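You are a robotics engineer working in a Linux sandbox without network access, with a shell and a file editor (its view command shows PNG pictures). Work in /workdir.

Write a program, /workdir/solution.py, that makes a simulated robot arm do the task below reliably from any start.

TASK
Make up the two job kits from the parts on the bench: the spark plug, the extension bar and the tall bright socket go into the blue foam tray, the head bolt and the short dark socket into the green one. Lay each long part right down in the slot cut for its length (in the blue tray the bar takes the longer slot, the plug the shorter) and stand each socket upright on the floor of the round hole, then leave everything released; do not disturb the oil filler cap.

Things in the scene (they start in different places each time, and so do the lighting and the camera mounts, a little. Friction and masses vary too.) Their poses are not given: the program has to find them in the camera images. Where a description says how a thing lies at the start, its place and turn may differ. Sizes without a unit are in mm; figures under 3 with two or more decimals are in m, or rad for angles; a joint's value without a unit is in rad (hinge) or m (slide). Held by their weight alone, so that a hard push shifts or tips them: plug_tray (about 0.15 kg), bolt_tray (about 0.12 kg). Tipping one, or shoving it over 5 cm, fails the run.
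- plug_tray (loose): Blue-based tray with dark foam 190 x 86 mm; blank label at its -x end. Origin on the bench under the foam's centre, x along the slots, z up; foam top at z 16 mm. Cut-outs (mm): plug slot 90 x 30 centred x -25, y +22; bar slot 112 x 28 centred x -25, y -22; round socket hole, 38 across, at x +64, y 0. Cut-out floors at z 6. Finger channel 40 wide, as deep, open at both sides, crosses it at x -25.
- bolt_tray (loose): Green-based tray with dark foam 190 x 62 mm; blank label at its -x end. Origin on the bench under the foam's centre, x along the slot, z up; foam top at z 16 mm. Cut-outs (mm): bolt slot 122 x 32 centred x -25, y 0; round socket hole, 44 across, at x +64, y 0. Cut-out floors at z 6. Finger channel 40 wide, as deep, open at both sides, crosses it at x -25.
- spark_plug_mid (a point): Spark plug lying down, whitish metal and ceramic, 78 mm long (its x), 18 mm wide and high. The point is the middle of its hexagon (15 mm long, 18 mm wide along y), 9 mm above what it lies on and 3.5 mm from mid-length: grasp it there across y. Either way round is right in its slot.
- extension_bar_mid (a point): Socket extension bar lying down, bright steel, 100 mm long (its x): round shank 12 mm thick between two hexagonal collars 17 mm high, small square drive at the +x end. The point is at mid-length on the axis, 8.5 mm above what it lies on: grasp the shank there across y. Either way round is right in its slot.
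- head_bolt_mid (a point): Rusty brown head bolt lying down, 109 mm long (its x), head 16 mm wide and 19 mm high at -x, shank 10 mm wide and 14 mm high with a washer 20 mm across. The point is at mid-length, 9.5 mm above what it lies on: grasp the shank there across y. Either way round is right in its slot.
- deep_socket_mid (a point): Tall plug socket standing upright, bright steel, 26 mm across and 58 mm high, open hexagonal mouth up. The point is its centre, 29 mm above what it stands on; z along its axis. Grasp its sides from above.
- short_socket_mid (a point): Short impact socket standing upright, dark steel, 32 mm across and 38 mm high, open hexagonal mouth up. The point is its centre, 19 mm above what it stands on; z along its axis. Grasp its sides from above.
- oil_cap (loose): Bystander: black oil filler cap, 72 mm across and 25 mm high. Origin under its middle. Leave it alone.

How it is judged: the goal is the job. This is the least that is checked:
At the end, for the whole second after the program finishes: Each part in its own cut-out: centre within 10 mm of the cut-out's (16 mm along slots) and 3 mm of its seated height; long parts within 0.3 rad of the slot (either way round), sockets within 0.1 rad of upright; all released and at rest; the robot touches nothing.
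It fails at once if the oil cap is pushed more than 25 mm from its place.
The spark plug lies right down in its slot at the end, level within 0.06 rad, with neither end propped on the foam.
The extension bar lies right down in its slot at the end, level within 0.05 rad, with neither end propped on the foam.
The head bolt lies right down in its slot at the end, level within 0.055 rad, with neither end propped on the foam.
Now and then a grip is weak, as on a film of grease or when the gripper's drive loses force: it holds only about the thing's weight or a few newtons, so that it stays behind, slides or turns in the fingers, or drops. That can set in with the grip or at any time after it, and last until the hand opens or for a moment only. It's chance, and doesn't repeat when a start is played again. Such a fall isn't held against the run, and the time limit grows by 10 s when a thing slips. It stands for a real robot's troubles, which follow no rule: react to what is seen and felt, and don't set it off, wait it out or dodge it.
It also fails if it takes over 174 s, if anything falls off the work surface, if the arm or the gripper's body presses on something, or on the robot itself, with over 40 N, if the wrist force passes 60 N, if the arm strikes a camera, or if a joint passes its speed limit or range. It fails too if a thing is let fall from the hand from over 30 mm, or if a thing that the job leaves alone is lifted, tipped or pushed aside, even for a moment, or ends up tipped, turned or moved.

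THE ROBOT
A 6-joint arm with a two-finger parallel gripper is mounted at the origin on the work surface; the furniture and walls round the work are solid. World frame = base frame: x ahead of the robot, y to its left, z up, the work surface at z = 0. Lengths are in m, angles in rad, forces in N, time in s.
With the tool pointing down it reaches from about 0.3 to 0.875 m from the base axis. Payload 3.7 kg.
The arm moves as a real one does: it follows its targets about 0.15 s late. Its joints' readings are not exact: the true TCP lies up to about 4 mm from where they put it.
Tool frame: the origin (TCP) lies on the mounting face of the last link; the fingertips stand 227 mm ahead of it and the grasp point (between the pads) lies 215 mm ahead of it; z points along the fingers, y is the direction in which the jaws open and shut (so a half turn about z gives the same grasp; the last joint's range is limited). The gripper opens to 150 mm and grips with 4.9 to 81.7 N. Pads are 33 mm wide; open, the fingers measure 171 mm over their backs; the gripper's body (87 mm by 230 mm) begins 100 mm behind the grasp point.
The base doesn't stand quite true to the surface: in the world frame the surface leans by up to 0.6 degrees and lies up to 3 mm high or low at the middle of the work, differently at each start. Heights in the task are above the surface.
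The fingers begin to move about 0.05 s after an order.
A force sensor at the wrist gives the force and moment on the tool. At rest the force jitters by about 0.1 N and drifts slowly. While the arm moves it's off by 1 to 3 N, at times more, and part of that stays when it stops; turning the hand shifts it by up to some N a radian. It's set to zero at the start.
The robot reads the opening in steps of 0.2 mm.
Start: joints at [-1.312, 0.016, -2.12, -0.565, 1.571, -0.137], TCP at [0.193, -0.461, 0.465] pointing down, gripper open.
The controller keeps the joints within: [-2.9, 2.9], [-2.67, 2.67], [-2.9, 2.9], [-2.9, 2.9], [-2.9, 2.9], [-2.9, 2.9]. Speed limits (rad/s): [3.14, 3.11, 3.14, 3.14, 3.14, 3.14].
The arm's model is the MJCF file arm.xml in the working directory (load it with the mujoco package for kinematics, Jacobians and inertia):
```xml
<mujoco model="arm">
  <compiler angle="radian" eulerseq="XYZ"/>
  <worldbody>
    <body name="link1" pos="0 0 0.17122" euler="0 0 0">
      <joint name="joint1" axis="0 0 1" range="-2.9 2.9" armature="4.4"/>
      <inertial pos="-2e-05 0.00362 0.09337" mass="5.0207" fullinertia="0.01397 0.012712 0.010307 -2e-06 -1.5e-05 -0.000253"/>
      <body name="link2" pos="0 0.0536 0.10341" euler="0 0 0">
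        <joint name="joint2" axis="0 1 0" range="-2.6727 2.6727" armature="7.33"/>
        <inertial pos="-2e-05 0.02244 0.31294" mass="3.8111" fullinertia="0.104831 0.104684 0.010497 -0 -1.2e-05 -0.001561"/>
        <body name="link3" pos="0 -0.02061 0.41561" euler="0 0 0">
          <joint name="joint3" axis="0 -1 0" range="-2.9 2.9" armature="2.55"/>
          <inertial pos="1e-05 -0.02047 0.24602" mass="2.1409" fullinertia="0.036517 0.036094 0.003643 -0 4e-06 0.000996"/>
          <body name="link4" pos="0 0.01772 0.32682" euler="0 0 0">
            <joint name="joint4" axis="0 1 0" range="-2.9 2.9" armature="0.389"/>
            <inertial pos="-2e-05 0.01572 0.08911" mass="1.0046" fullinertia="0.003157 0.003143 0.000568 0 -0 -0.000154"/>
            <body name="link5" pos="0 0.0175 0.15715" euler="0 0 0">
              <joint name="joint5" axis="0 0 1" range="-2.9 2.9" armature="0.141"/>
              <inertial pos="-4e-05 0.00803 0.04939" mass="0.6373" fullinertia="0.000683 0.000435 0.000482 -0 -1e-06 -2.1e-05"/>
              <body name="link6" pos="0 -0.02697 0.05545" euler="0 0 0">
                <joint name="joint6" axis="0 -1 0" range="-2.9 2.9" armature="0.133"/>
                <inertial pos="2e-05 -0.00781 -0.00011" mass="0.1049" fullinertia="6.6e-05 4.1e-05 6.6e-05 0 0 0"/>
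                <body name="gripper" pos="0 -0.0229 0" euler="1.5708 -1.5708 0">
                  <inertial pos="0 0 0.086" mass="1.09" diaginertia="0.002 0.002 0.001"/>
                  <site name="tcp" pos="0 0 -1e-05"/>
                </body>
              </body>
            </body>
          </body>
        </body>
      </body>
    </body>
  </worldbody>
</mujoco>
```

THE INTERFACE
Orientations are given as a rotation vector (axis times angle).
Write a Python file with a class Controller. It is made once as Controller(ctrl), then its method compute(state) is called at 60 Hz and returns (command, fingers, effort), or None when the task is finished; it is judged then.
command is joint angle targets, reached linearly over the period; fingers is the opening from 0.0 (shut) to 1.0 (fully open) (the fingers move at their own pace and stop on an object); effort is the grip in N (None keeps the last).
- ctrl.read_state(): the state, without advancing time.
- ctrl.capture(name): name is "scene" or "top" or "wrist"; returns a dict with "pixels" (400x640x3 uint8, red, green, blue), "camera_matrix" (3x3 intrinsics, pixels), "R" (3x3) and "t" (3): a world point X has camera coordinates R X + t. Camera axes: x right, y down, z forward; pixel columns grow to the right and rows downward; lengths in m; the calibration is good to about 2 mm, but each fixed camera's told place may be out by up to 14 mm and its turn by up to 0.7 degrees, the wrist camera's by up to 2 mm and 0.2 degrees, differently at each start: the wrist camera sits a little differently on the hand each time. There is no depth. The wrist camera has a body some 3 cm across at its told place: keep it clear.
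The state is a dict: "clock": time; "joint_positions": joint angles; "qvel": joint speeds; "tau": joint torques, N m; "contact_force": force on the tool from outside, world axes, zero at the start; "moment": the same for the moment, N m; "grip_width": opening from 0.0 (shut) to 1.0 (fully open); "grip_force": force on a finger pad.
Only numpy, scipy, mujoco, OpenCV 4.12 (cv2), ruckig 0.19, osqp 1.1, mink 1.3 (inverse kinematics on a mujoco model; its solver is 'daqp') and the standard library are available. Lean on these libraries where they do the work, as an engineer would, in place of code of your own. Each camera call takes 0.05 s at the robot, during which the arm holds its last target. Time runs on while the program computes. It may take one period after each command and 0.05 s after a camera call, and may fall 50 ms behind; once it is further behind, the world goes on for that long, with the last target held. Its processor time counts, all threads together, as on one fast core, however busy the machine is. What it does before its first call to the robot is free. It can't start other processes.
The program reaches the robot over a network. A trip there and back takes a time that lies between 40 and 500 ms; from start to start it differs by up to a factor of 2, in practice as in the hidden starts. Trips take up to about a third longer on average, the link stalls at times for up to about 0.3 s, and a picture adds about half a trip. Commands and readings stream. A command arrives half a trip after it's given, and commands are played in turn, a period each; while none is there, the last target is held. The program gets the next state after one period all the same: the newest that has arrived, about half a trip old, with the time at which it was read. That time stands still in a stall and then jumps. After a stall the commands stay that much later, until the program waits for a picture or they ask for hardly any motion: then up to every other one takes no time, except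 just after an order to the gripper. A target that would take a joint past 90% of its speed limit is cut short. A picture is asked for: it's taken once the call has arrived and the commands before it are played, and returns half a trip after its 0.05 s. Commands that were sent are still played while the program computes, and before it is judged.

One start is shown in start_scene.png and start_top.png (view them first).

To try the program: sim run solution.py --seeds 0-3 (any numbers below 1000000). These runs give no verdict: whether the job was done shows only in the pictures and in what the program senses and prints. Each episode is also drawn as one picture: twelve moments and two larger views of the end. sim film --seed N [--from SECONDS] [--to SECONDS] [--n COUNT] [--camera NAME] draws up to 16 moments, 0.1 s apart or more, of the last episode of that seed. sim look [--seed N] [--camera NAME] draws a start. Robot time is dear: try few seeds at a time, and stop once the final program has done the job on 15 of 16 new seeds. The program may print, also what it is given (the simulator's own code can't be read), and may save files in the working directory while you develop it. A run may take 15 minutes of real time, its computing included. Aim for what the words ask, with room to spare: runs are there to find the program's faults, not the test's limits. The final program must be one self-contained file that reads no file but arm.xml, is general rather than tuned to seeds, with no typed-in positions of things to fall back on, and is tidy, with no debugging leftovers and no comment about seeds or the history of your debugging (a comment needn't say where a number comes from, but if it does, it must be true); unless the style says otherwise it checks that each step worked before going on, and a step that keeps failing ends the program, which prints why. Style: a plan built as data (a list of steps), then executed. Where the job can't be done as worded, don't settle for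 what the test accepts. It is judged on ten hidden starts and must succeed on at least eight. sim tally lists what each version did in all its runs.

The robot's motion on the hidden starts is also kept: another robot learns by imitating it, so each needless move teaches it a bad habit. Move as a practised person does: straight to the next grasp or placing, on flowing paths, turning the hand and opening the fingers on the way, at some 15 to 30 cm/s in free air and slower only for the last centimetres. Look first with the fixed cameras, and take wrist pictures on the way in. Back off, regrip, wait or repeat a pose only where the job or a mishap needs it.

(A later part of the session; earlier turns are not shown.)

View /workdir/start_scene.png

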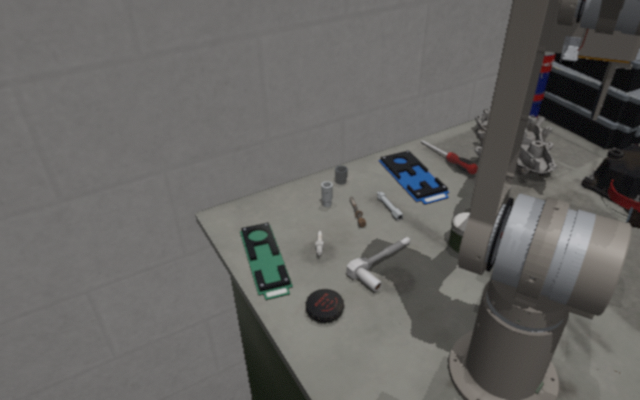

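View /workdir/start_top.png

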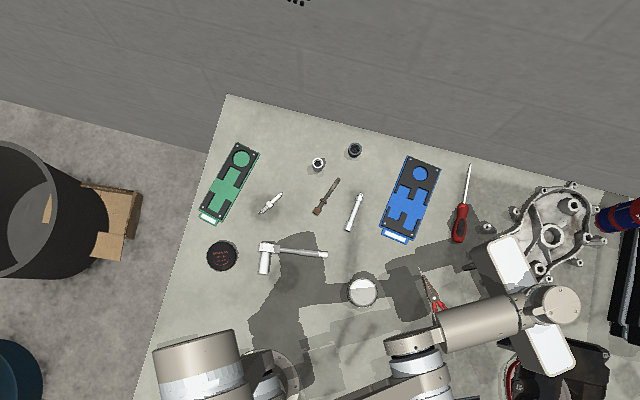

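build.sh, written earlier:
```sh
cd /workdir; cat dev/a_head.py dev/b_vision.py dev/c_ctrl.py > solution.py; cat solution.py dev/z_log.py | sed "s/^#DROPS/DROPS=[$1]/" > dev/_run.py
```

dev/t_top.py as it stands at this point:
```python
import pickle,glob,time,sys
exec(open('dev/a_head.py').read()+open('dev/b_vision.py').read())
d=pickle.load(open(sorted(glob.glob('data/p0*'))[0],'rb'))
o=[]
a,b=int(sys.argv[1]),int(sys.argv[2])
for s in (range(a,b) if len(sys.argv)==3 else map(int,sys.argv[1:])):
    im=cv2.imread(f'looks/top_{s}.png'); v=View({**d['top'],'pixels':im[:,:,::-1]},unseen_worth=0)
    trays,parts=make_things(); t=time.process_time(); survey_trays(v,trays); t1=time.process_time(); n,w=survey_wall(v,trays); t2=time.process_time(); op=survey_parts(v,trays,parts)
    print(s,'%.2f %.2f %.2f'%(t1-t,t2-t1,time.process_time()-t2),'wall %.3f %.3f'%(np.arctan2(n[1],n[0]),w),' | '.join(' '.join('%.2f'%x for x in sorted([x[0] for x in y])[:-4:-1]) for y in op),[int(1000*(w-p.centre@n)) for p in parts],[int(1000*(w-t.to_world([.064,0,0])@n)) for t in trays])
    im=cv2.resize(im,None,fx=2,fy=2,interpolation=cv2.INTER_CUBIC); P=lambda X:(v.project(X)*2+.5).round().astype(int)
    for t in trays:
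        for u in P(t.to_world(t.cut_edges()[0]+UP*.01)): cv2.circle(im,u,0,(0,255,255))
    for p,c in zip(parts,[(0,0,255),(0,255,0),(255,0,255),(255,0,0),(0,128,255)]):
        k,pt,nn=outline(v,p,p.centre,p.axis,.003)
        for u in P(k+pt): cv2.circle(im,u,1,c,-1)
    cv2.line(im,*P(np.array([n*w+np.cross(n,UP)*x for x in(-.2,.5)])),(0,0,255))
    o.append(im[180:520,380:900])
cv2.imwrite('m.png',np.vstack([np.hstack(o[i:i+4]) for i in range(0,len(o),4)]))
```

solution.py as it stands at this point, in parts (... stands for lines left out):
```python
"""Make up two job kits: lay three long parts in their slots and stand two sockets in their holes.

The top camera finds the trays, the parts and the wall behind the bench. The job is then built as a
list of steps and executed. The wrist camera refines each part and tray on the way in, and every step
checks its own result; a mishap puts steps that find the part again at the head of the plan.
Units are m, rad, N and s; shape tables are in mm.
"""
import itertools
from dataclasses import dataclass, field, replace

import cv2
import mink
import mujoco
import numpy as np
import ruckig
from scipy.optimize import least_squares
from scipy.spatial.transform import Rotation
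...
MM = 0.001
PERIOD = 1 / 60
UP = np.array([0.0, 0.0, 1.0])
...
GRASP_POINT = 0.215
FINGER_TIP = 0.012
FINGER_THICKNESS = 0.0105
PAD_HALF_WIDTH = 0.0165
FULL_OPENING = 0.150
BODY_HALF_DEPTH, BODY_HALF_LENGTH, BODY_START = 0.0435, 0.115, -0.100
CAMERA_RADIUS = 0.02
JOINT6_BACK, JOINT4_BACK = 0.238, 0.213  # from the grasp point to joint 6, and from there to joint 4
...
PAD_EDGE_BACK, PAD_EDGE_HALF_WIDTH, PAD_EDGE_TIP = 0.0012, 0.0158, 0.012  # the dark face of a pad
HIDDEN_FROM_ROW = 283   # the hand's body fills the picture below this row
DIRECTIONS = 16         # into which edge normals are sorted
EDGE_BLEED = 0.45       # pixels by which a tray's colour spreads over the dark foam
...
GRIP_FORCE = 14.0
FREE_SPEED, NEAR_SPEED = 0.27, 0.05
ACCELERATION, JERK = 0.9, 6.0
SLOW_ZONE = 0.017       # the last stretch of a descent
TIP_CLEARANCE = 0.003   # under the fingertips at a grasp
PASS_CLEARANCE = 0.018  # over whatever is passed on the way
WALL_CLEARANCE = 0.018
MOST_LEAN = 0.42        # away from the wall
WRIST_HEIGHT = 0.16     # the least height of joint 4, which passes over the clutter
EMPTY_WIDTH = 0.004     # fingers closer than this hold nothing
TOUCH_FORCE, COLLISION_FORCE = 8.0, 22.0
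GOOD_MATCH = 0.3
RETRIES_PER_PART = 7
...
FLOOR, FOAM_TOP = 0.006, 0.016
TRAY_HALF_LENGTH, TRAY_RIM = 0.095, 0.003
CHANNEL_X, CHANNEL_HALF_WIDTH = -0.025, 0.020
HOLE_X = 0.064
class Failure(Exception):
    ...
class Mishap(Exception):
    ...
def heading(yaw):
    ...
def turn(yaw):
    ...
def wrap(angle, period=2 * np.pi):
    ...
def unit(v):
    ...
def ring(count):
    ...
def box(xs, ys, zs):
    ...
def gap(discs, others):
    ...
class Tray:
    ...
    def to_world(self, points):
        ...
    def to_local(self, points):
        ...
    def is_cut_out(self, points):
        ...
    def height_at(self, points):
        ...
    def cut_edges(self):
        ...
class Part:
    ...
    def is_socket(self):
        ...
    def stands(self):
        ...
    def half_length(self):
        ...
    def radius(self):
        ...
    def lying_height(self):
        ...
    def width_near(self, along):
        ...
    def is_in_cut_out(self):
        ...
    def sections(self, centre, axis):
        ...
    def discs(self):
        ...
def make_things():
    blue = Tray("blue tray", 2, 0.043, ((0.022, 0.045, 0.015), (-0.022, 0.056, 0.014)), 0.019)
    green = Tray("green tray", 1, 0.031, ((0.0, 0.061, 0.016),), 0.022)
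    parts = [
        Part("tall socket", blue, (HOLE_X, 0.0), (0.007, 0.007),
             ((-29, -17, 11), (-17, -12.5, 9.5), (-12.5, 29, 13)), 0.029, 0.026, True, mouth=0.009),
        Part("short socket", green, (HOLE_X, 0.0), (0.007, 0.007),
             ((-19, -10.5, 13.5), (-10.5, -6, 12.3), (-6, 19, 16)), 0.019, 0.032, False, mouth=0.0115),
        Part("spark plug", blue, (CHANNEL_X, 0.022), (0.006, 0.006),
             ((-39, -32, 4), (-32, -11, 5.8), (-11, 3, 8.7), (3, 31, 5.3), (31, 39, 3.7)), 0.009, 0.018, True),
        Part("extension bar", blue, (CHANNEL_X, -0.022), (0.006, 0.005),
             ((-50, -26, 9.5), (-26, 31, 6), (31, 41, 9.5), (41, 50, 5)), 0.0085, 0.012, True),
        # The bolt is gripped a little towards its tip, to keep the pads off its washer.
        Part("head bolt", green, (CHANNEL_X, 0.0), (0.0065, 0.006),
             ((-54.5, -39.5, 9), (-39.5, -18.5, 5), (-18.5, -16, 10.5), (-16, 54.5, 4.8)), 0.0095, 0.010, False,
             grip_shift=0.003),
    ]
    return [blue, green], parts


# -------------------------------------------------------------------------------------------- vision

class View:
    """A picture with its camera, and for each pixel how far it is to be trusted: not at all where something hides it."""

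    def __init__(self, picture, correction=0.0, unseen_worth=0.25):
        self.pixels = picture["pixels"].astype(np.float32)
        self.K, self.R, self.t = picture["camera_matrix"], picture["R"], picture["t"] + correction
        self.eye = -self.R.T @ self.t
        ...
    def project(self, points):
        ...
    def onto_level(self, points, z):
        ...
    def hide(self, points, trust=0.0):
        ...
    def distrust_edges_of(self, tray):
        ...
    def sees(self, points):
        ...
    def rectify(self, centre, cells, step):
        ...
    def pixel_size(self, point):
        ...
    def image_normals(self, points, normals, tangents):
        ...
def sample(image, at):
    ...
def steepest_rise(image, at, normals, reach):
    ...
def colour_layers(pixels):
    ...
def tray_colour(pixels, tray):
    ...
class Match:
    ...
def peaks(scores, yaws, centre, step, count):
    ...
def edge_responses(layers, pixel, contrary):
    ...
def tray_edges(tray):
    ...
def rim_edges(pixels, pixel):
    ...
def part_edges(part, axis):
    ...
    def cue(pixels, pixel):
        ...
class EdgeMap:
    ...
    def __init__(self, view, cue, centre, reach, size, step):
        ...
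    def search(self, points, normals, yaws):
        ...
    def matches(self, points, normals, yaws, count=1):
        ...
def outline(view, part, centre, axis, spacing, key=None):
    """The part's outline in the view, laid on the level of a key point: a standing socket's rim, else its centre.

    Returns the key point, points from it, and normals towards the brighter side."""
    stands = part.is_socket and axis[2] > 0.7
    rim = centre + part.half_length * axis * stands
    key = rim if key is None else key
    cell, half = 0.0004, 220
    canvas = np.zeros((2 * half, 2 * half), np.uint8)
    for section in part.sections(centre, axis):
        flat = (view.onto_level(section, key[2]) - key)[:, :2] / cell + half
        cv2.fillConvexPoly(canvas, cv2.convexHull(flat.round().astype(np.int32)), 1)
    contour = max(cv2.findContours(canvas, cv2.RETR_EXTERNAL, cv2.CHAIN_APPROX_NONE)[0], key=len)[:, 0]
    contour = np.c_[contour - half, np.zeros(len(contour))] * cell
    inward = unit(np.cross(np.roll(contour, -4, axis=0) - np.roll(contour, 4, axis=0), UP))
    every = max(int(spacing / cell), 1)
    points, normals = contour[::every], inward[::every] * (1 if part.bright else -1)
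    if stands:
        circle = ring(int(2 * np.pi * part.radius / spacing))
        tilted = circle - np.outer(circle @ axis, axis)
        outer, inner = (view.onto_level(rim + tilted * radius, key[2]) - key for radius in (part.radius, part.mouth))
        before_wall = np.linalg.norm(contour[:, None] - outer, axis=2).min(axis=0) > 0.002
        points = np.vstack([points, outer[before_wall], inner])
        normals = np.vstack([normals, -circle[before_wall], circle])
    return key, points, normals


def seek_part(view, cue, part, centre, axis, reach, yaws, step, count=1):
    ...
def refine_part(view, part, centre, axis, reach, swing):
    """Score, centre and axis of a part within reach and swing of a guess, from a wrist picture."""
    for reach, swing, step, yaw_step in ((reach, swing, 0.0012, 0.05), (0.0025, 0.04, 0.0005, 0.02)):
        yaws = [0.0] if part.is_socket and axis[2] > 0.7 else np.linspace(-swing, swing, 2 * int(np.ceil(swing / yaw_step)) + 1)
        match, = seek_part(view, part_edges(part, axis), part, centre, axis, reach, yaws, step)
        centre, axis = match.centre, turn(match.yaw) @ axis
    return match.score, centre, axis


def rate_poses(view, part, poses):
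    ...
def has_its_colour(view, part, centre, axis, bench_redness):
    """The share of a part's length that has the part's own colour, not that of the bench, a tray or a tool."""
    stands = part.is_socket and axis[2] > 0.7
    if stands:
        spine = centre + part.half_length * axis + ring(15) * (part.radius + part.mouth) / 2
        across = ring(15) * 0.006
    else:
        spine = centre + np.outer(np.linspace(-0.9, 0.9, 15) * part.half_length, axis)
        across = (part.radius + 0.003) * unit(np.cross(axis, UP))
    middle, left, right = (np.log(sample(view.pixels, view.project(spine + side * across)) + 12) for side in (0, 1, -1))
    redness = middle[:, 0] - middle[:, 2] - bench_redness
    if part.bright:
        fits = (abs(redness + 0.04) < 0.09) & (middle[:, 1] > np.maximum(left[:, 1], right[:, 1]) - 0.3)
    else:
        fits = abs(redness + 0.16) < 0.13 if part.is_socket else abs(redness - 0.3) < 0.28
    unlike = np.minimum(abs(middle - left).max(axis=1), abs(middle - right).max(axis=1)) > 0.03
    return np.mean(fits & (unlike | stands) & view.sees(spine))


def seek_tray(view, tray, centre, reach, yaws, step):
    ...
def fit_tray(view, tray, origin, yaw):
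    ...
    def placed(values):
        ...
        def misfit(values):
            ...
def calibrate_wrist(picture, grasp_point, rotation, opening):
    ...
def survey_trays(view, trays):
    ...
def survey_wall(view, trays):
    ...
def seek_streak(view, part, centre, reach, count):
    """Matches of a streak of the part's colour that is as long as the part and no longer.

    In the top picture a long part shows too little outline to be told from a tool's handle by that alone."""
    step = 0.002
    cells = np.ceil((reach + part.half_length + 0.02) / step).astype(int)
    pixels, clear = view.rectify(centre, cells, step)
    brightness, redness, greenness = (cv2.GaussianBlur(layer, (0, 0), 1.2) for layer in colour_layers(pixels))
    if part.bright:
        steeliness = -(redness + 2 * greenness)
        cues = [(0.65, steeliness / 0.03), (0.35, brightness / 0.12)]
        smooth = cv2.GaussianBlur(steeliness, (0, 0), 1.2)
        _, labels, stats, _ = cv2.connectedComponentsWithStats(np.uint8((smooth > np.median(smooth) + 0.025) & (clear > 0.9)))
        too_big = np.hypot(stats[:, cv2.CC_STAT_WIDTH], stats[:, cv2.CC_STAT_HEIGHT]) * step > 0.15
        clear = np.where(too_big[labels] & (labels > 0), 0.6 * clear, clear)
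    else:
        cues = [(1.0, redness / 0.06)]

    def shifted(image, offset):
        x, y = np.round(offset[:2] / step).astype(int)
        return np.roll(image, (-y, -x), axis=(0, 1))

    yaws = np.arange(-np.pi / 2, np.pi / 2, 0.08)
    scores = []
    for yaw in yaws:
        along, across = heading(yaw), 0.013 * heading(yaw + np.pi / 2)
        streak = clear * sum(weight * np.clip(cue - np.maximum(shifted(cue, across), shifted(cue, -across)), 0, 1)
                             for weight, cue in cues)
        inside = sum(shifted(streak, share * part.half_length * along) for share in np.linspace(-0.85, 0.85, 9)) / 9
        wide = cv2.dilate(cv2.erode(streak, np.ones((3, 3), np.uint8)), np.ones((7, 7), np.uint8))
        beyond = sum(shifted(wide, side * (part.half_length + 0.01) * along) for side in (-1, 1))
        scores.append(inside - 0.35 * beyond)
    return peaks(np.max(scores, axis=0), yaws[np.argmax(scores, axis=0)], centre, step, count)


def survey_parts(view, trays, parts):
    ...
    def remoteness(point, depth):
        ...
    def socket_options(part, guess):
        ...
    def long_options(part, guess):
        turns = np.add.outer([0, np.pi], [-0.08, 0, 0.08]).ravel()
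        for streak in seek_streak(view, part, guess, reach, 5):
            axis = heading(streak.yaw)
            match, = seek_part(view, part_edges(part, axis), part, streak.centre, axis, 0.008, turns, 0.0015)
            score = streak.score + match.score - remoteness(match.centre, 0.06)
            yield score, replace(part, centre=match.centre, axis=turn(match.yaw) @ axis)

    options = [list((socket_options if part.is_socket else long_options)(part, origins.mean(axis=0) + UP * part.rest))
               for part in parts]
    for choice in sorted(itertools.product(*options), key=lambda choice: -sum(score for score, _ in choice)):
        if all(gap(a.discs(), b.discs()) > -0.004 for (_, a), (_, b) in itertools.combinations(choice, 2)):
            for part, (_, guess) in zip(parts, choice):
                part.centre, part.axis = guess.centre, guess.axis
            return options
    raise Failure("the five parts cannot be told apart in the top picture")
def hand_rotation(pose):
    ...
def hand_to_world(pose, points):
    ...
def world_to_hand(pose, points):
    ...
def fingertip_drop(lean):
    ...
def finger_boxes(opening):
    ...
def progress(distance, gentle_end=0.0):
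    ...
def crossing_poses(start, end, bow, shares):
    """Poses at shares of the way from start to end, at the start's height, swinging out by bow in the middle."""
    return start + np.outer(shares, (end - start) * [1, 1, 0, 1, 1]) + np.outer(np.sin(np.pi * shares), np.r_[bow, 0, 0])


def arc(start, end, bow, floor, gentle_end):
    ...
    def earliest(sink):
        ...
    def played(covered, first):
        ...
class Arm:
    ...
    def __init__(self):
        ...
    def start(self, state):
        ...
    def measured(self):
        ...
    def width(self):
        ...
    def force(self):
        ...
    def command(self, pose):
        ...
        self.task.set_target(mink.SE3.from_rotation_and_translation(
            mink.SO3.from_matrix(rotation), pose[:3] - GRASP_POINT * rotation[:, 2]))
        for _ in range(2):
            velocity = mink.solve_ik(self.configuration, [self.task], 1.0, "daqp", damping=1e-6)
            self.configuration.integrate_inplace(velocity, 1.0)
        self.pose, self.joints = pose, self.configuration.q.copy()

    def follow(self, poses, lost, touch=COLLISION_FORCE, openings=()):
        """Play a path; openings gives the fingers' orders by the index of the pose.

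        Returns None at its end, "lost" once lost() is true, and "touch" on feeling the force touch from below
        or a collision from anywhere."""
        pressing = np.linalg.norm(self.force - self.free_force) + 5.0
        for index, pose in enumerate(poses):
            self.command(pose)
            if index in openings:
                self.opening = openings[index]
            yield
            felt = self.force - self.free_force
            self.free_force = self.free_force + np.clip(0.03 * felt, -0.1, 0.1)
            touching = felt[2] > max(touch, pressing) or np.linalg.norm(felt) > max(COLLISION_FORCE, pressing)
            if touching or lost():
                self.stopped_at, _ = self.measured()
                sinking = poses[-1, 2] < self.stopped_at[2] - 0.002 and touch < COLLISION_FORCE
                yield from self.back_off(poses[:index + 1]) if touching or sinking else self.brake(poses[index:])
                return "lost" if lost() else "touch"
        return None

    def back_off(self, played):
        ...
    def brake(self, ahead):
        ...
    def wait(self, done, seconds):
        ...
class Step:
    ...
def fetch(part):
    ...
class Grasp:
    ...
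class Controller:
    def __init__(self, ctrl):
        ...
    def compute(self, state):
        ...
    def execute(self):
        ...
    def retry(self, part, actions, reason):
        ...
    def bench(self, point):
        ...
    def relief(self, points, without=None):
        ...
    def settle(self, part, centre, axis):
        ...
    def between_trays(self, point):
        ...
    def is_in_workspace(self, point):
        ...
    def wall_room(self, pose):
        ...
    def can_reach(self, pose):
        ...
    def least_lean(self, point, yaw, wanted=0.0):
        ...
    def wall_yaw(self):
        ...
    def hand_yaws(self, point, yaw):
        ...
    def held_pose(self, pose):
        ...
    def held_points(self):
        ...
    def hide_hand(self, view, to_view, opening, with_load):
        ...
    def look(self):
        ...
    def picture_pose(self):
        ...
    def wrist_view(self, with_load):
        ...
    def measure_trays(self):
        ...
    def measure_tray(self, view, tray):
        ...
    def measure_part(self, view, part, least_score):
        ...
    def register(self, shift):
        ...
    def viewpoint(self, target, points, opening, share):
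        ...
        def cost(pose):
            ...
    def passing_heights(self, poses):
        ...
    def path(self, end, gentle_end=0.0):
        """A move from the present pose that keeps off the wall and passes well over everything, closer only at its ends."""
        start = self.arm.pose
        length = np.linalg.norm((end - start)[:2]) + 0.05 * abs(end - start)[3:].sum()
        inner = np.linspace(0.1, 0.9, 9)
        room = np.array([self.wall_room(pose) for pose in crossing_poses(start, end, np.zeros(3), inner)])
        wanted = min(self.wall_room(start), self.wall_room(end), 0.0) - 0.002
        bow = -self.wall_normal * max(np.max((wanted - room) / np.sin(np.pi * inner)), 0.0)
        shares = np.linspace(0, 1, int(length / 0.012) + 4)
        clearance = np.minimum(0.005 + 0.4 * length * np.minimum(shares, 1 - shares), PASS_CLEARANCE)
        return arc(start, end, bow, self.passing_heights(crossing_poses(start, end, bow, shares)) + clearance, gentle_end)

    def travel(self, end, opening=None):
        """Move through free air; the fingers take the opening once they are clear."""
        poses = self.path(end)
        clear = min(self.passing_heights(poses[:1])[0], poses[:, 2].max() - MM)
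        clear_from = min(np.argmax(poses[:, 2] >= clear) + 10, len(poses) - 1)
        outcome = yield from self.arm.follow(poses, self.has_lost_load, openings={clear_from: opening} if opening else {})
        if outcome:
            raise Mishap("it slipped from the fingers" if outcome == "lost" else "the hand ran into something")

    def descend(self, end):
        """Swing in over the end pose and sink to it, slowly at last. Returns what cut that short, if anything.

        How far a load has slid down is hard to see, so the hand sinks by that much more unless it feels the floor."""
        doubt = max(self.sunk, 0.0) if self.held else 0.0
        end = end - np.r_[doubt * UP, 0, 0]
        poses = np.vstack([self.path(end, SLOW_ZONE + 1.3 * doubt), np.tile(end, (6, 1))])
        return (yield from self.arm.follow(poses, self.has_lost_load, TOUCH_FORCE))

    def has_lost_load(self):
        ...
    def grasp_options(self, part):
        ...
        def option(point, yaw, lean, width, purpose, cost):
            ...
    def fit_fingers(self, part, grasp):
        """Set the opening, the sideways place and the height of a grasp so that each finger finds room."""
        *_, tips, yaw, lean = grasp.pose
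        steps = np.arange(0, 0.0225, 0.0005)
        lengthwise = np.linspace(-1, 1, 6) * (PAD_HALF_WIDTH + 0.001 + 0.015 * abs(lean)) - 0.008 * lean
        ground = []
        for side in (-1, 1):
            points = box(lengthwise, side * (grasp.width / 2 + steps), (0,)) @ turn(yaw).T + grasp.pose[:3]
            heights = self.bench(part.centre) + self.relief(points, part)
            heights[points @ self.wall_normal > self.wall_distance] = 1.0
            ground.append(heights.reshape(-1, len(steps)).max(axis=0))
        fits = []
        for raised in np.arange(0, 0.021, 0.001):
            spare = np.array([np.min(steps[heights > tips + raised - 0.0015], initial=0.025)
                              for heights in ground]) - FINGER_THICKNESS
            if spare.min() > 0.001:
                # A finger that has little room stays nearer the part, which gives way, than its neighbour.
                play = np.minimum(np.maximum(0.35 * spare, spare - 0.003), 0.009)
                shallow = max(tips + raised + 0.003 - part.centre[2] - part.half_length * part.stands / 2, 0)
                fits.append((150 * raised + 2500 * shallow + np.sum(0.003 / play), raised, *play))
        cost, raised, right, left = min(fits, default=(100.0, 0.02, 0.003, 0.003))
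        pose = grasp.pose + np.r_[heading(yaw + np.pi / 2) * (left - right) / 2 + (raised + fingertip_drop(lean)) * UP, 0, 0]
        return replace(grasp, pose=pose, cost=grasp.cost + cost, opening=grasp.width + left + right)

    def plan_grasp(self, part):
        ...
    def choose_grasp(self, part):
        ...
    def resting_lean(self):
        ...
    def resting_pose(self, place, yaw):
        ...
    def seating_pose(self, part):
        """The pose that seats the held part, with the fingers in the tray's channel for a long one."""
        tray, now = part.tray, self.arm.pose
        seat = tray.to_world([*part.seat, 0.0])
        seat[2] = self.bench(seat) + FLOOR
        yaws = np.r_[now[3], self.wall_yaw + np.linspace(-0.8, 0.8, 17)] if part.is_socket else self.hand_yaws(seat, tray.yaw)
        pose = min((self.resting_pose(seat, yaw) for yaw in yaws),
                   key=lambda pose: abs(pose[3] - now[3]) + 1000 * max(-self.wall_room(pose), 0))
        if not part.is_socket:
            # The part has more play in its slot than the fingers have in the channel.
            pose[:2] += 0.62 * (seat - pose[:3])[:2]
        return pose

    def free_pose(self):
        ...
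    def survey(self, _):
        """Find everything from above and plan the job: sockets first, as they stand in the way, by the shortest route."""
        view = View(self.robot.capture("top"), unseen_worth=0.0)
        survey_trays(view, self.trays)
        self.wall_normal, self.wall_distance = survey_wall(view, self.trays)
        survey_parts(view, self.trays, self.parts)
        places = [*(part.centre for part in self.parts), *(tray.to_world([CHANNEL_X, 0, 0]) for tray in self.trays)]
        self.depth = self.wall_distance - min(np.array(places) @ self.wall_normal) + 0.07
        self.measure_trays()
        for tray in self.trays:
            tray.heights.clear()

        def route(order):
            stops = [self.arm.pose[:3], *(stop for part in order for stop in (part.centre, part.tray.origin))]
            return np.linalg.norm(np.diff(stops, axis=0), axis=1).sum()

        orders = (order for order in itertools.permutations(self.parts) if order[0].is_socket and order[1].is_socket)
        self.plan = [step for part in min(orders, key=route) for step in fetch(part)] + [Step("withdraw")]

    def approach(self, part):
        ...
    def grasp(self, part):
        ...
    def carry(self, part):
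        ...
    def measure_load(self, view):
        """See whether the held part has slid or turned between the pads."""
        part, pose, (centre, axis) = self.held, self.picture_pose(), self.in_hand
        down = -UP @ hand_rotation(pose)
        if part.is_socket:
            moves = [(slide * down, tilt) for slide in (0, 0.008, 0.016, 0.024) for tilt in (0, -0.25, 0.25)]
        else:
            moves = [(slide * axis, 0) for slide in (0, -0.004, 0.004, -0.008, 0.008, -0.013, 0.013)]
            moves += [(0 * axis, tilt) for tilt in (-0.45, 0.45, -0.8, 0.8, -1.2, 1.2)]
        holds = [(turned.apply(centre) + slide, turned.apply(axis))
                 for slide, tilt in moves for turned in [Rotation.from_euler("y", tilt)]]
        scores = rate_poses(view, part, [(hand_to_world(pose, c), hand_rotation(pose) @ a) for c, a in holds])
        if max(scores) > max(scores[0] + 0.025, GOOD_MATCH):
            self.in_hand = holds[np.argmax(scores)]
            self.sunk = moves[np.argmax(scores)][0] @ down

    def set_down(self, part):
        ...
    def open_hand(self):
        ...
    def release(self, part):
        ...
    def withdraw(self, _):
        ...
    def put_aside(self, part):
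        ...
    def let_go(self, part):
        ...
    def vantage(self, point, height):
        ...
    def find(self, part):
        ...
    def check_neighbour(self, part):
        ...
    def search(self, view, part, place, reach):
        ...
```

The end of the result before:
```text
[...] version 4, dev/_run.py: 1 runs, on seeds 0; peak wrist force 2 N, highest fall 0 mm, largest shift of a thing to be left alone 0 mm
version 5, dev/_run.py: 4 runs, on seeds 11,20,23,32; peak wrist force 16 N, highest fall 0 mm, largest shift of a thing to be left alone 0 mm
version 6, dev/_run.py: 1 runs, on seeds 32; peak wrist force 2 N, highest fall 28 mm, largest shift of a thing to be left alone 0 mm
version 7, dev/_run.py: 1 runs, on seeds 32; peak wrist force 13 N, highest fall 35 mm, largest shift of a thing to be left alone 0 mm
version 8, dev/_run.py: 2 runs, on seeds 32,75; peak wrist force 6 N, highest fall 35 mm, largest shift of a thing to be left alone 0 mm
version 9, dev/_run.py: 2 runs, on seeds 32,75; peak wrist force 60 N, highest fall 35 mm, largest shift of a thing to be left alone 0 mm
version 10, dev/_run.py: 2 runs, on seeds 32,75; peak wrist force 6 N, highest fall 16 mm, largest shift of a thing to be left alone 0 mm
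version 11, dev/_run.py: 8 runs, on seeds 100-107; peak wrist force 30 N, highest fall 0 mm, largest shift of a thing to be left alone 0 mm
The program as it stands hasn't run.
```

```bash
cd /workdir && cp dev/b_vision.py dev/b_vision.bak && cp dev/c_ctrl.py dev/c_ctrl.bak && python - <<'E'
def sub(f,pairs):
    s=open(f).read()
    for a,b in pairs:
        assert s.count(a)==1,(f,a)
        s=s.replace(a,b)
    open(f,'w').write(s)
sub('dev/a_head.py',[("Units are m, rad, N and s; shape tables are in mm.","Units are m, rad, N and s; only the parts' profiles are in mm.")])
sub('dev/b_vision.py',[
('"""A picture with its camera, and for each pixel how far it is to be trusted: not at all where something hides it."""',
 '"""A picture with its camera, and how far each pixel is to be trusted: not at all where something hides it."""'),
("""    for reach, swing, step, yaw_step in ((reach, swing, 0.0012, 0.05), (0.0025, 0.04, 0.0005, 0.02)):
        yaws = [0.0] if part.is_socket and axis[2] > 0.7 else np.linspace(-swing, swing, 2 * int(np.ceil(swing / yaw_step)) + 1)
""","""    stands = part.is_socket and axis[2] > 0.7
    for reach, swing, step, yaw_step in ((reach, swing, 0.0012, 0.05), (0.0025, 0.04, 0.0005, 0.02)):
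        yaws = [0.0] if stands else np.linspace(-swing, swing, 2 * int(np.ceil(swing / yaw_step)) + 1)
"""),
("""        _, labels, stats, _ = cv2.connectedComponentsWithStats(np.uint8((smooth > np.median(smooth) + 0.025) & (clear > 0.9)))
""","""        steel = np.uint8((smooth > np.median(smooth) + 0.025) & (clear > 0.9))
        _, labels, stats, _ = cv2.connectedComponentsWithStats(steel)
"""),
("            return options\n","            return\n"),
])
sub('dev/c_ctrl.py',[
("""    return start + np.outer(shares, (end - start) * [1, 1, 0, 1, 1]) + np.outer(np.sin(np.pi * shares), np.r_[bow, 0, 0])
""","""    straight = start + np.outer(shares, (end - start) * [1, 1, 0, 1, 1])
    return straight + np.outer(np.sin(np.pi * shares), np.r_[bow, 0, 0])
"""),
("""    def follow(self, poses, lost, touch=COLLISION_FORCE, openings=()):
        \"\"\"Play a path; openings gives the fingers' orders by the index of the pose.

        Returns None at its end, "lost" once lost() is true, and "touch" on feeling the force touch from below
        or a collision from anywhere.\"\"\"
""","""    def follow(self, poses, lost, landing=False, openings=()):
        \"\"\"Play a path; openings gives the fingers' orders by the index of the pose.

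        Returns None at its end, "lost" once lost() is true, and "touch" on feeling a collision or, in a landing,
        a light force from below.\"\"\"
        touch = TOUCH_FORCE if landing else COLLISION_FORCE
"""),
("sinking = poses[-1, 2] < self.stopped_at[2] - 0.002 and touch < COLLISION_FORCE","sinking = landing and poses[-1, 2] < self.stopped_at[2] - 0.002"),
("self.arm.follow(poses, self.has_lost_load, TOUCH_FORCE))","self.arm.follow(poses, self.has_lost_load, landing=True))"),
('"""A move from the present pose that keeps off the wall and passes well over everything, closer only at its ends."""',
 '"""A move from the present pose that keeps off the wall and well over everything, closer only at its ends."""'),
("""        return arc(start, end, bow, self.passing_heights(crossing_poses(start, end, bow, shares)) + clearance, gentle_end)
""","""        floor = self.passing_heights(crossing_poses(start, end, bow, shares)) + clearance
        return arc(start, end, bow, floor, gentle_end)
"""),
("""        outcome = yield from self.arm.follow(poses, self.has_lost_load, openings={clear_from: opening} if opening else {})
""","""        openings = {clear_from: opening} if opening else {}
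        outcome = yield from self.arm.follow(poses, self.has_lost_load, openings=openings)
"""),
("""        pose = grasp.pose + np.r_[heading(yaw + np.pi / 2) * (left - right) / 2 + (raised + fingertip_drop(lean)) * UP, 0, 0]
        return replace(grasp, pose=pose, cost=grasp.cost + cost, opening=grasp.width + left + right)
""","""        shift = heading(yaw + np.pi / 2) * (left - right) / 2 + (raised + fingertip_drop(lean)) * UP
        return replace(grasp, pose=grasp.pose + np.r_[shift, 0, 0], cost=grasp.cost + cost,
                       opening=grasp.width + left + right)
"""),
("""        yaws = np.r_[now[3], self.wall_yaw + np.linspace(-0.8, 0.8, 17)] if part.is_socket else self.hand_yaws(seat, tray.yaw)
""","""        if part.is_socket:
            yaws = np.r_[now[3], self.wall_yaw + np.linspace(-0.8, 0.8, 17)]
        else:
            yaws = self.hand_yaws(seat, tray.yaw)
"""),
('"""Find everything from above and plan the job: sockets first, as they stand in the way, by the shortest route."""',
 '"""Find everything from above and plan the shortest route: sockets first, as they stand in the way."""'),
])
E
sh dev/build.sh; awk 'length>120{print FILENAME":"FNR": "length}' solution.py
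python - <<'E'
import ast,re,collections
s=open('/workdir/solution.py').read()
t=ast.parse(s)
names=[]
for n in ast.walk(t):
    if isinstance(n,(ast.FunctionDef,ast.ClassDef)): names.append(n.name)
    if isinstance(n,ast.Name) and isinstance(n.ctx,ast.Store): names.append(n.id)
    if isinstance(n,ast.Attribute) and isinstance(n.ctx,ast.Store): names.append(n.attr)
    if isinstance(n,ast.alias): names.append(n.asname or n.name)
print([n for n in set(names) if len(re.findall(r'\b'+n+r'\b',s))<2])
E
grep -n -i "seed\|debug\|todo" solution.py; sim --help | head -30
```

```text
['max_velocity', 'max_jerk', 'compute', 'current_position', 'max_acceleration', 'Controller', 'current_velocity', 'target_velocity', 'target_position']
usage: sim [-h] {run,look,film,tally} ...

positional arguments:
  {run,look,film,tally}

options:
  -h, --help            show this help message and exit
```

```bash
cd /workdir && sh dev/build.sh "('carry','short socket',.65,7),('carry','head bolt',1.0,7),('set_down','extension bar',.25,7)" && sim run dev/_run.py --seeds 150,151; sh dev/build.sh
```

```text
seed 150: ran (47.08 s, 1.18 s of it while the program computed)
  peaks (forces smoothed over 0.04 s; joint_speed as a share of its limit): {'wrist_N': 2.46, 'joint_speed': 0.42}
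  printed:
    data/r_227341725.pkl
    At 11.8 s, carry of the short socket: it slipped from the fingers.
    At 16.5 s, carry of the short socket: it slipped from the fingers.
    At 38.4 s, carry of the extension bar: it slipped from the fingers.
    Both kits are made up.
    least wall gap 21
seed 151: ran (67.09 s, 1.59 s of it while the program computed)
  peaks (forces smoothed over 0.04 s; joint_speed as a share of its limit): {'wrist_N': 2.8, 'joint_speed': 0.61}
  printed:
    data/r_227341867.pkl
    At 13.2 s, set_down of the short socket: it slipped from the fingers.
    At 44.0 s, carry of the head bolt: it slipped from the fingers.
    At 48.9 s, carry of the head bolt: it slipped from the fingers.
    At 57.1 s, approach of the spark plug: it is not where it was expected.
    Both kits are made up.
    least wall gap 16
seed 150 drawn, picture: /workdir/pics/film_32_150.png
seed 151 drawn, picture: /workdir/pics/film_32_151.png
2 run
```

View /workdir/pics/film_32_150.png

View /workdir/pics/film_32_151.png

```bash
cd /workdir && sim tally | tail -3; cat dev/show.py; python - <<'E'
import pickle,numpy as np
for f in ('data/r_227341725.pkl','data/r_227341867.pkl'):
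    d=pickle.load(open(f,'rb')); last=None
    print(f)
    for st,pose,op,cur,t in d['log']:
        if cur!=last: print('  %.1f'%st['clock'],cur,'w %.1f'%(st['grip_width']*150),np.round(pose,3)); last=cur
E
```

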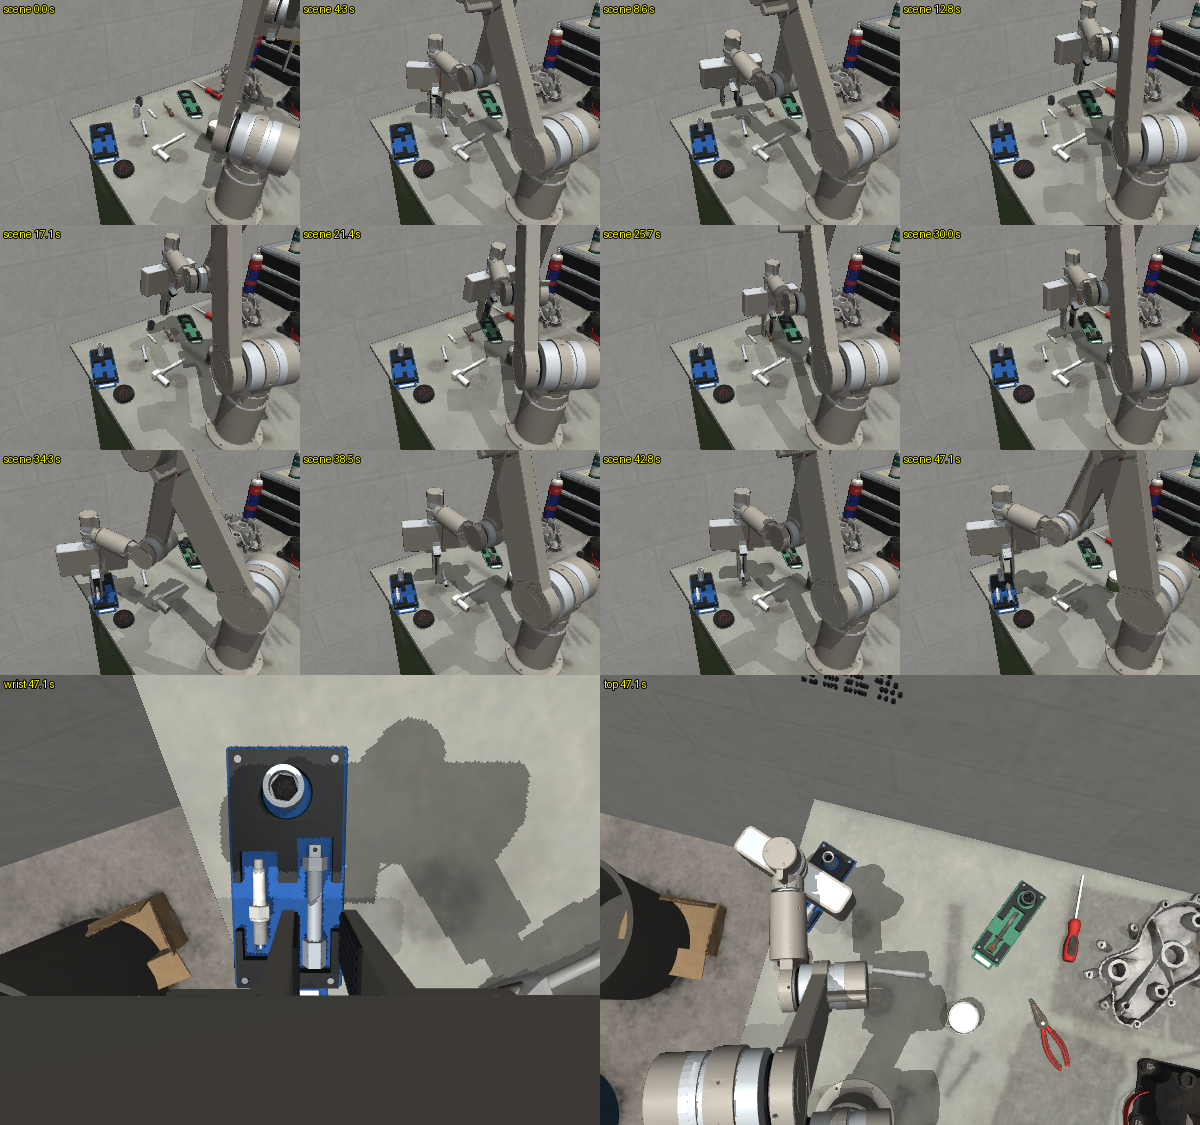

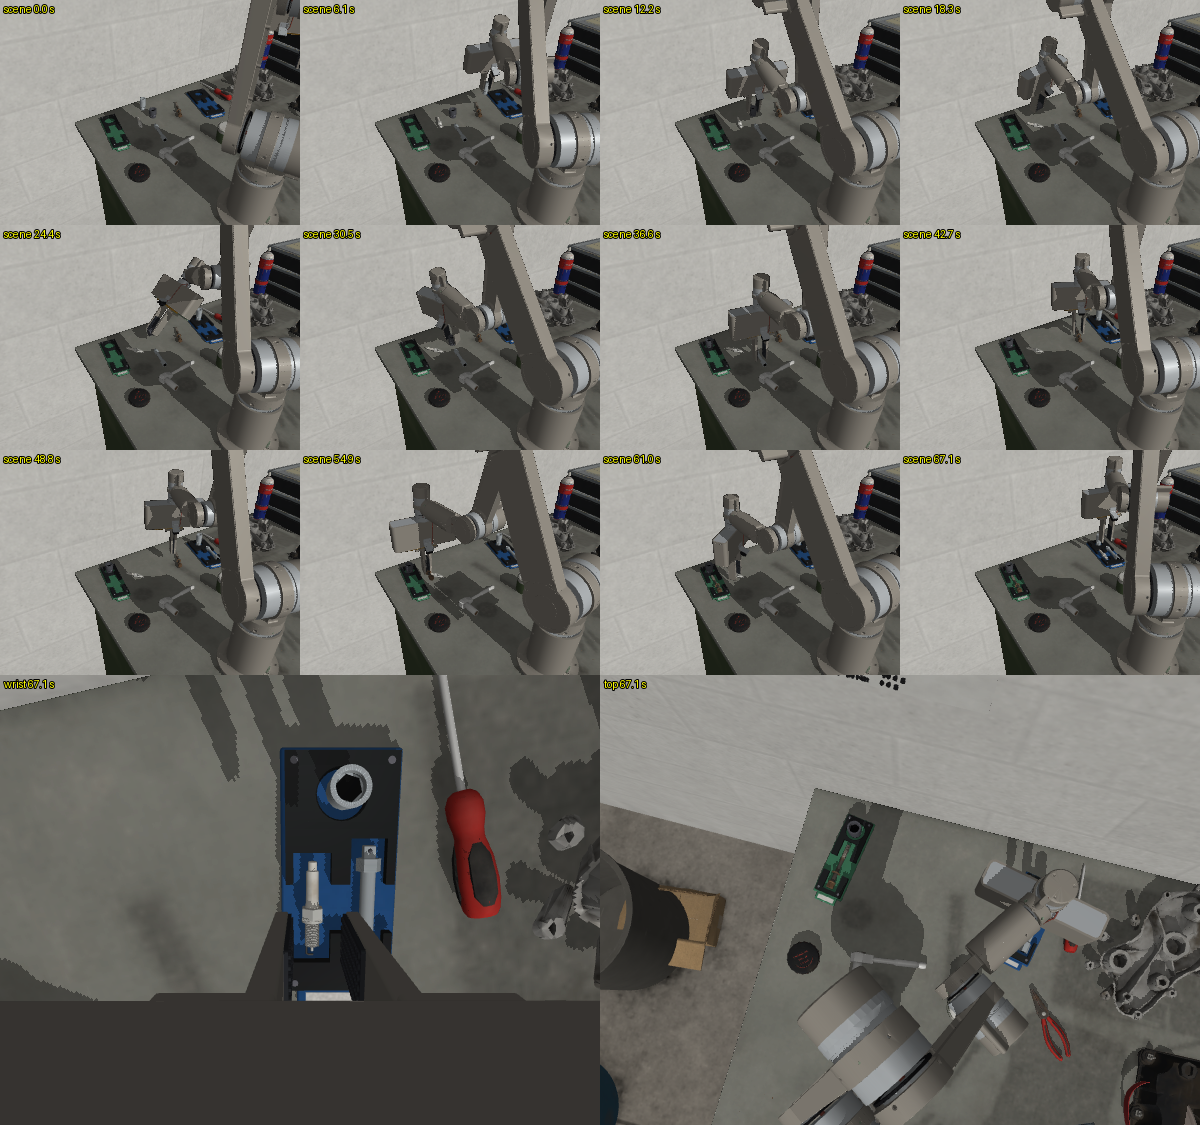

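```text
version 11, dev/_run.py: 8 runs, on seeds 100-107; peak wrist force 30 N, highest fall 0 mm, largest shift of a thing to be left alone 0 mm
version 12, dev/_run.py: 2 runs, on seeds 150-151; peak wrist force 3 N, highest fall 28 mm, largest shift of a thing to be left alone 0 mm
The program as it stands hasn't run.
import pickle,glob,sys,os
exec(open('solution.py').read())
np.set_printoptions(precision=1,suppress=True,linewidth=160)
f=sys.argv[1] if len(sys.argv)>1 and sys.argv[1]!='-' else max(glob.glob('data/r_*'),key=os.path.getmtime)
d=pickle.load(open(f,'rb')); trays,parts=make_things(); PN={p.name:p for p in parts}; TN={t.name:t for t in trays}
o=[]
for i,c in enumerate(d['pics']):
    if c['name']!='wrist' or i==0: continue
    v=View(c,d['corr']); im=c['pixels'][:,:,::-1].copy(); im=cv2.resize(im,None,fx=2,fy=2,interpolation=cv2.INTER_CUBIC); P=lambda X:(v.project(X)*2+.5).round().astype(int)
    fs=[x for x in d['fits'] if x[0]==i]; cen=(660,380); txt=''
    if fs:
        _,n,(sc,ce,ax),c0,a0=max(fs,key=lambda x:x[2][0]); k,pt,nn=outline(v,PN[n],ce,ax,.003); txt=' '.join('%.2f'%x[2][0] for x in fs[:4]); cen=P(ce)
        for u in P(k+pt): cv2.circle(im,u,1,(0,0,255),-1)
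    for j,n,(org,yaw,ag,er) in d['tfits']:
        if j==i:
            for u in P((TN[n].cut_edges()[0]+UP*FOAM_TOP)@turn(yaw).T+org): cv2.circle(im,u,1,(0,255,255),-1)
            if '-v' in sys.argv: print(i,c['step'],n,org*1000,'%.3f'%yaw,ag,'%.1f'%(er*1000))
    x0=int(np.clip(cen[0]-240,0,800)); im=im[200:600,x0:x0+480].copy() if cen[1]>300 else im[:400,x0:x0+480].copy()
    cv2.putText(im,f"{i} {c['st']['clock']:.1f} {c['step'][0]} {txt}",(3,18),0,.6,(0,0,255),2); o.append(im)
while len(o)%4: o.append(o[0]*0)
cv2.imwrite('m.png',np.vstack([np.hstack(o[i:i+4]) for i in range(0,len(o),4)]))
# traces
arm=Arm(); T=[];X=[]
for st,p,op,cur,ct in d['log']:
    arm.state=st; T.append(st['clock']); X.append([*arm.measured()[0],st['grip_width']*150,st['grip_force'],*st['contact_force']])
T=np.array(T);X=np.array(X); sp=np.r_[np.zeros(4),np.linalg.norm(X[4:,:3]-X[:-4,:3],axis=1)/np.maximum(T[4:]-T[:-4],.03)]
im=np.full((900,1900,3),255,np.uint8); sx=1880/T[-1]
for r,(y,lo,hi,n) in enumerate([(sp,0,.5,'speed'),(X[:,2],0,.15,'z'),(X[:,3],0,60,'width'),(X[:,4],0,25,'gripF'),(X[:,7],-10,30,'Fz')]):
    cv2.polylines(im,[np.c_[T*sx,(r+1)*175-(np.clip(y,lo,hi)-lo)/(hi-lo)*165].astype(np.int32)],False,(200,0,0)); cv2.line(im,(0,(r+1)*175),(1900,(r+1)*175),(180,)*3); cv2.putText(im,f'{n} {lo}..{hi}',(0,r*175+22),0,.5,(0,0,0))
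for t in range(0,int(T[-1]),2): cv2.putText(im,str(t),(int(t*sx),893),0,.4,(0,0,0))
cv2.imwrite('m2.png',im)
data/r_227341725.pkl
  0.1 ('approach', 'tall socket') w 150.1 [ 0.193 -0.461  0.25  -1.175  0.   ]
  2.5 ('grasp', 'tall socket') w 44.0 [ 0.484 -0.155  0.088 -0.865  0.   ]
  4.4 ('carry', 'tall socket') w 25.7 [ 0.532 -0.104  0.035 -0.865  0.   ]
  5.6 ('set_down', 'tall socket') w 25.7 [ 0.519  0.014  0.086 -0.865  0.   ]
  6.9 ('release', 'tall socket') w 25.7 [ 0.564  0.063  0.04  -0.865  0.   ]
  7.1 ('approach', 'short socket') w 30.6 [ 0.564  0.063  0.04  -0.865  0.   ]
  8.6 ('grasp', 'short socket') w 50.1 [ 0.558 -0.1    0.077 -0.465  0.25 ]
  10.4 ('carry', 'short socket') w 31.6 [ 0.584 -0.172  0.031 -0.465  0.25 ]
  11.8 ('find', 'short socket') w 0.4 [ 0.477 -0.307  0.084 -0.465  0.25 ]
  12.9 ('approach', 'short socket') w 4.3 [ 0.445 -0.26   0.14  -0.265  0.   ]
  14.1 ('grasp', 'short socket') w 49.9 [ 0.507 -0.237  0.075 -0.265  0.15 ]
  15.7 ('carry', 'short socket') w 31.6 [ 0.553 -0.219  0.03  -0.265  0.15 ]
  16.5 ('find', 'short socket') w 0.4 [ 0.498 -0.268  0.083 -0.265  0.15 ]
  17.2 ('approach', 'short socket') w 4.3 [ 0.492 -0.207  0.14  -0.265  0.   ]
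  18.4 ('grasp', 'short socket') w 49.7 [ 0.53  -0.209  0.075 -0.265  0.15 ]
  20.0 ('carry', 'short socket') w 31.6 [ 0.553 -0.219  0.03  -0.265  0.15 ]
  21.2 ('set_down', 'short socket') w 31.6 [ 0.448 -0.313  0.083 -0.265  0.15 ]
  22.6 ('release', 'short socket') w 31.6 [ 0.477 -0.381  0.038 -0.265  0.15 ]
  22.8 ('approach', 'head bolt') w 36.5 [ 0.477 -0.381  0.038 -0.265  0.15 ]
  24.2 ('grasp', 'head bolt') w 27.6 [ 0.403 -0.263  0.06  -0.531  0.   ]
  25.9 ('carry', 'head bolt') w 9.4 [ 0.469 -0.237  0.015 -0.501  0.   ]
  26.8 ('set_down', 'head bolt') w 9.4 [ 0.426 -0.283  0.068 -0.634  0.   ]
  28.1 ('release', 'head bolt') w 9.4 [ 0.406 -0.329  0.023 -0.635  0.   ]
  28.3 ('approach', 'spark plug') w 14.4 [ 0.406 -0.329  0.023 -0.635  0.   ]
  29.6 ('grasp', 'spark plug') w 35.3 [ 0.462 -0.225  0.06  -0.291  0.   ]
  31.3 ('carry', 'spark plug') w 16.4 [ 0.488 -0.158  0.015 -0.271  0.   ]
  32.8 ('set_down', 'spark plug') w 16.4 [ 0.472  0.062  0.065 -0.569  0.   ]
  34.3 ('release', 'spark plug') w 16.4 [ 0.501  0.13   0.019 -0.566  0.   ]
  34.5 ('approach', 'extension bar') w 22.3 [ 0.501  0.13   0.019 -0.566  0.   ]
  36.0 ('grasp', 'extension bar') w 30.1 [ 0.435 -0.045  0.06  -0.691  0.   ]
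  37.5 ('carry', 'extension bar') w 11.7 [ 0.448 -0.066  0.014 -0.661  0.   ]
  38.4 ('find', 'extension bar') w 0.4 [ 0.461  0.025  0.065 -0.601  0.   ]
  39.3 ('approach', 'extension bar') w 4.3 [ 0.388 -0.05   0.14  -0.265  0.   ]
  40.6 ('grasp', 'extension bar') w 30.1 [ 0.429 -0.049  0.059 -0.662  0.   ]
  42.1 ('carry', 'extension bar') w 11.7 [ 0.447 -0.066  0.014 -0.662  0.   ]
  43.3 ('set_down', 'extension bar') w 11.7 [ 0.468  0.071  0.064 -0.571  0.   ]
  44.5 ('release', 'extension bar') w 11.7 [ 0.477  0.092  0.019 -0.566  0.   ]
  44.7 ('withdraw', None) w 20.8 [ 0.477  0.092  0.019 -0.566  0.   ]
data/r_227341867.pkl
  0.2 ('approach', 'tall socket') w 150.1 [ 0.193 -0.461  0.25  -1.175  0.   ]
  2.7 ('grasp', 'tall socket') w 44.0 [ 0.531 -0.202  0.092 -0.45   0.25 ]
  4.6 ('carry', 'tall socket') w 27.6 [ 0.582 -0.152  0.034 -0.45   0.25 ]
  6.1 ('set_down', 'tall socket') w 25.7 [ 0.47  -0.334  0.086 -0.45   0.25 ]
  7.6 ('release', 'tall socket') w 25.7 [ 0.471 -0.409  0.041 -0.45   0.25 ]
  8.0 ('approach', 'short socket') w 29.5 [ 0.471 -0.409  0.041 -0.45   0.25 ]
  10.1 ('grasp', 'short socket') w 50.1 [ 0.493 -0.131  0.077 -0.45   0.25 ]
  11.7 ('carry', 'short socket') w 31.6 [ 0.514 -0.145  0.029 -0.45   0.25 ]
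  12.8 ('set_down', 'short socket') w 22.1 [ 0.56  -0.043  0.081 -0.45   0.25 ]
  13.2 ('find', 'short socket') w 0.4 [ 0.56  -0.043  0.081 -0.45   0.25 ]
  14.2 ('approach', 'short socket') w 4.3 [ 0.502 -0.03   0.14  -0.25   0.   ]
  15.8 ('grasp', 'short socket') w 55.8 [ 0.539 -0.074  0.062  0.029  0.25 ]
  17.7 ('put_aside', 'short socket') w 38.2 [ 0.593 -0.128  0.015  0.029  0.25 ]
  19.9 ('approach', 'short socket') w 42.9 [ 0.506 -0.134  0.016 -0.25   0.   ]
  21.8 ('grasp', 'short socket') w 50.1 [ 0.514 -0.115  0.067 -1.82  -0.785]
  23.6 ('put_aside', 'short socket') w 31.8 [ 0.506 -0.136  0.02  -1.82  -0.785]
  27.4 ('approach', 'short socket') w 35.5 [ 0.507 -0.127  0.02  -1.82   0.785]
  28.8 ('grasp', 'short socket') w 50.1 [ 0.505 -0.109  0.073 -1.45   0.25 ]
  30.6 ('carry', 'short socket') w 31.6 [ 0.505 -0.131  0.028 -1.45   0.25 ]
  31.9 ('set_down', 'short socket') w 31.6 [ 0.561 -0.044  0.08  -0.65   0.25 ]
  33.3 ('release', 'short socket') w 31.6 [ 0.614  0.009  0.035 -0.65   0.25 ]
  33.5 ('approach', 'extension bar') w 34.6 [ 0.614  0.009  0.035 -0.65   0.25 ]
  35.3 ('grasp', 'extension bar') w 30.1 [ 0.4   -0.064  0.057 -0.421  0.   ]
  36.9 ('carry', 'extension bar') w 11.7 [ 0.416 -0.083  0.012 -0.421  0.   ]
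  38.5 ('set_down', 'extension bar') w 11.7 [ 0.381 -0.314  0.063 -0.462  0.   ]
  39.9 ('release', 'extension bar') w 11.7 [ 0.381 -0.388  0.018 -0.462  0.   ]
  40.1 ('approach', 'head bolt') w 16.6 [ 0.381 -0.388  0.018 -0.462  0.   ]
  41.4 ('grasp', 'head bolt') w 27.6 [ 0.401 -0.281  0.06  -0.691  0.   ]
  43.2 ('carry', 'head bolt') w 9.4 [ 0.468 -0.255  0.012 -0.711  0.   ]
  44.0 ('find', 'head bolt') w 0.4 [ 0.477 -0.204  0.063 -0.647  0.   ]
  44.8 ('approach', 'head bolt') w 4.3 [ 0.408 -0.239  0.14  -0.25   0.   ]
  46.1 ('grasp', 'head bolt') w 27.6 [ 0.399 -0.226  0.057 -0.712  0.   ]
  48.0 ('carry', 'head bolt') w 9.8 [ 0.468 -0.255  0.012 -0.712  0.   ]
  48.9 ('find', 'head bolt') w 0.4 [ 0.484 -0.164  0.063 -0.599  0.   ]
  49.8 ('approach', 'head bolt') w 4.3 [ 0.411 -0.235  0.14  -0.25   0.   ]
  51.1 ('grasp', 'head bolt') w 27.6 [ 0.398 -0.225  0.057 -0.712  0.   ]
  52.9 ('carry', 'head bolt') w 9.8 [ 0.467 -0.254  0.012 -0.712  0.   ]
  54.6 ('set_down', 'head bolt') w 9.4 [ 0.513 -0.001  0.063 -0.395  0.   ]
  55.9 ('release', 'head bolt') w 9.4 [ 0.532  0.043  0.018 -0.397  0.   ]
  56.2 ('approach', 'spark plug') w 13.4 [ 0.532  0.043  0.018 -0.397  0.   ]
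  57.1 ('find', 'spark plug') w 34.2 [ 0.521  0.008  0.06  -0.531  0.   ]
  58.2 ('approach', 'spark plug') w 38.2 [ 0.463 -0.052  0.14  -0.25   0.   ]
  59.6 ('grasp', 'spark plug') w 35.3 [ 0.495 -0.056  0.057  0.398  0.   ]
  61.2 ('carry', 'spark plug') w 16.4 [ 0.52  -0.047  0.012  0.398  0.   ]
  63.0 ('set_down', 'spark plug') w 16.4 [ 0.41  -0.326  0.063 -0.464  0.   ]
  64.2 ('release', 'spark plug') w 16.4 [ 0.401 -0.349  0.018 -0.462  0.   ]
  64.6 ('withdraw', None) w 21.2 [ 0.401 -0.349  0.018 -0.462  0.   ]
```

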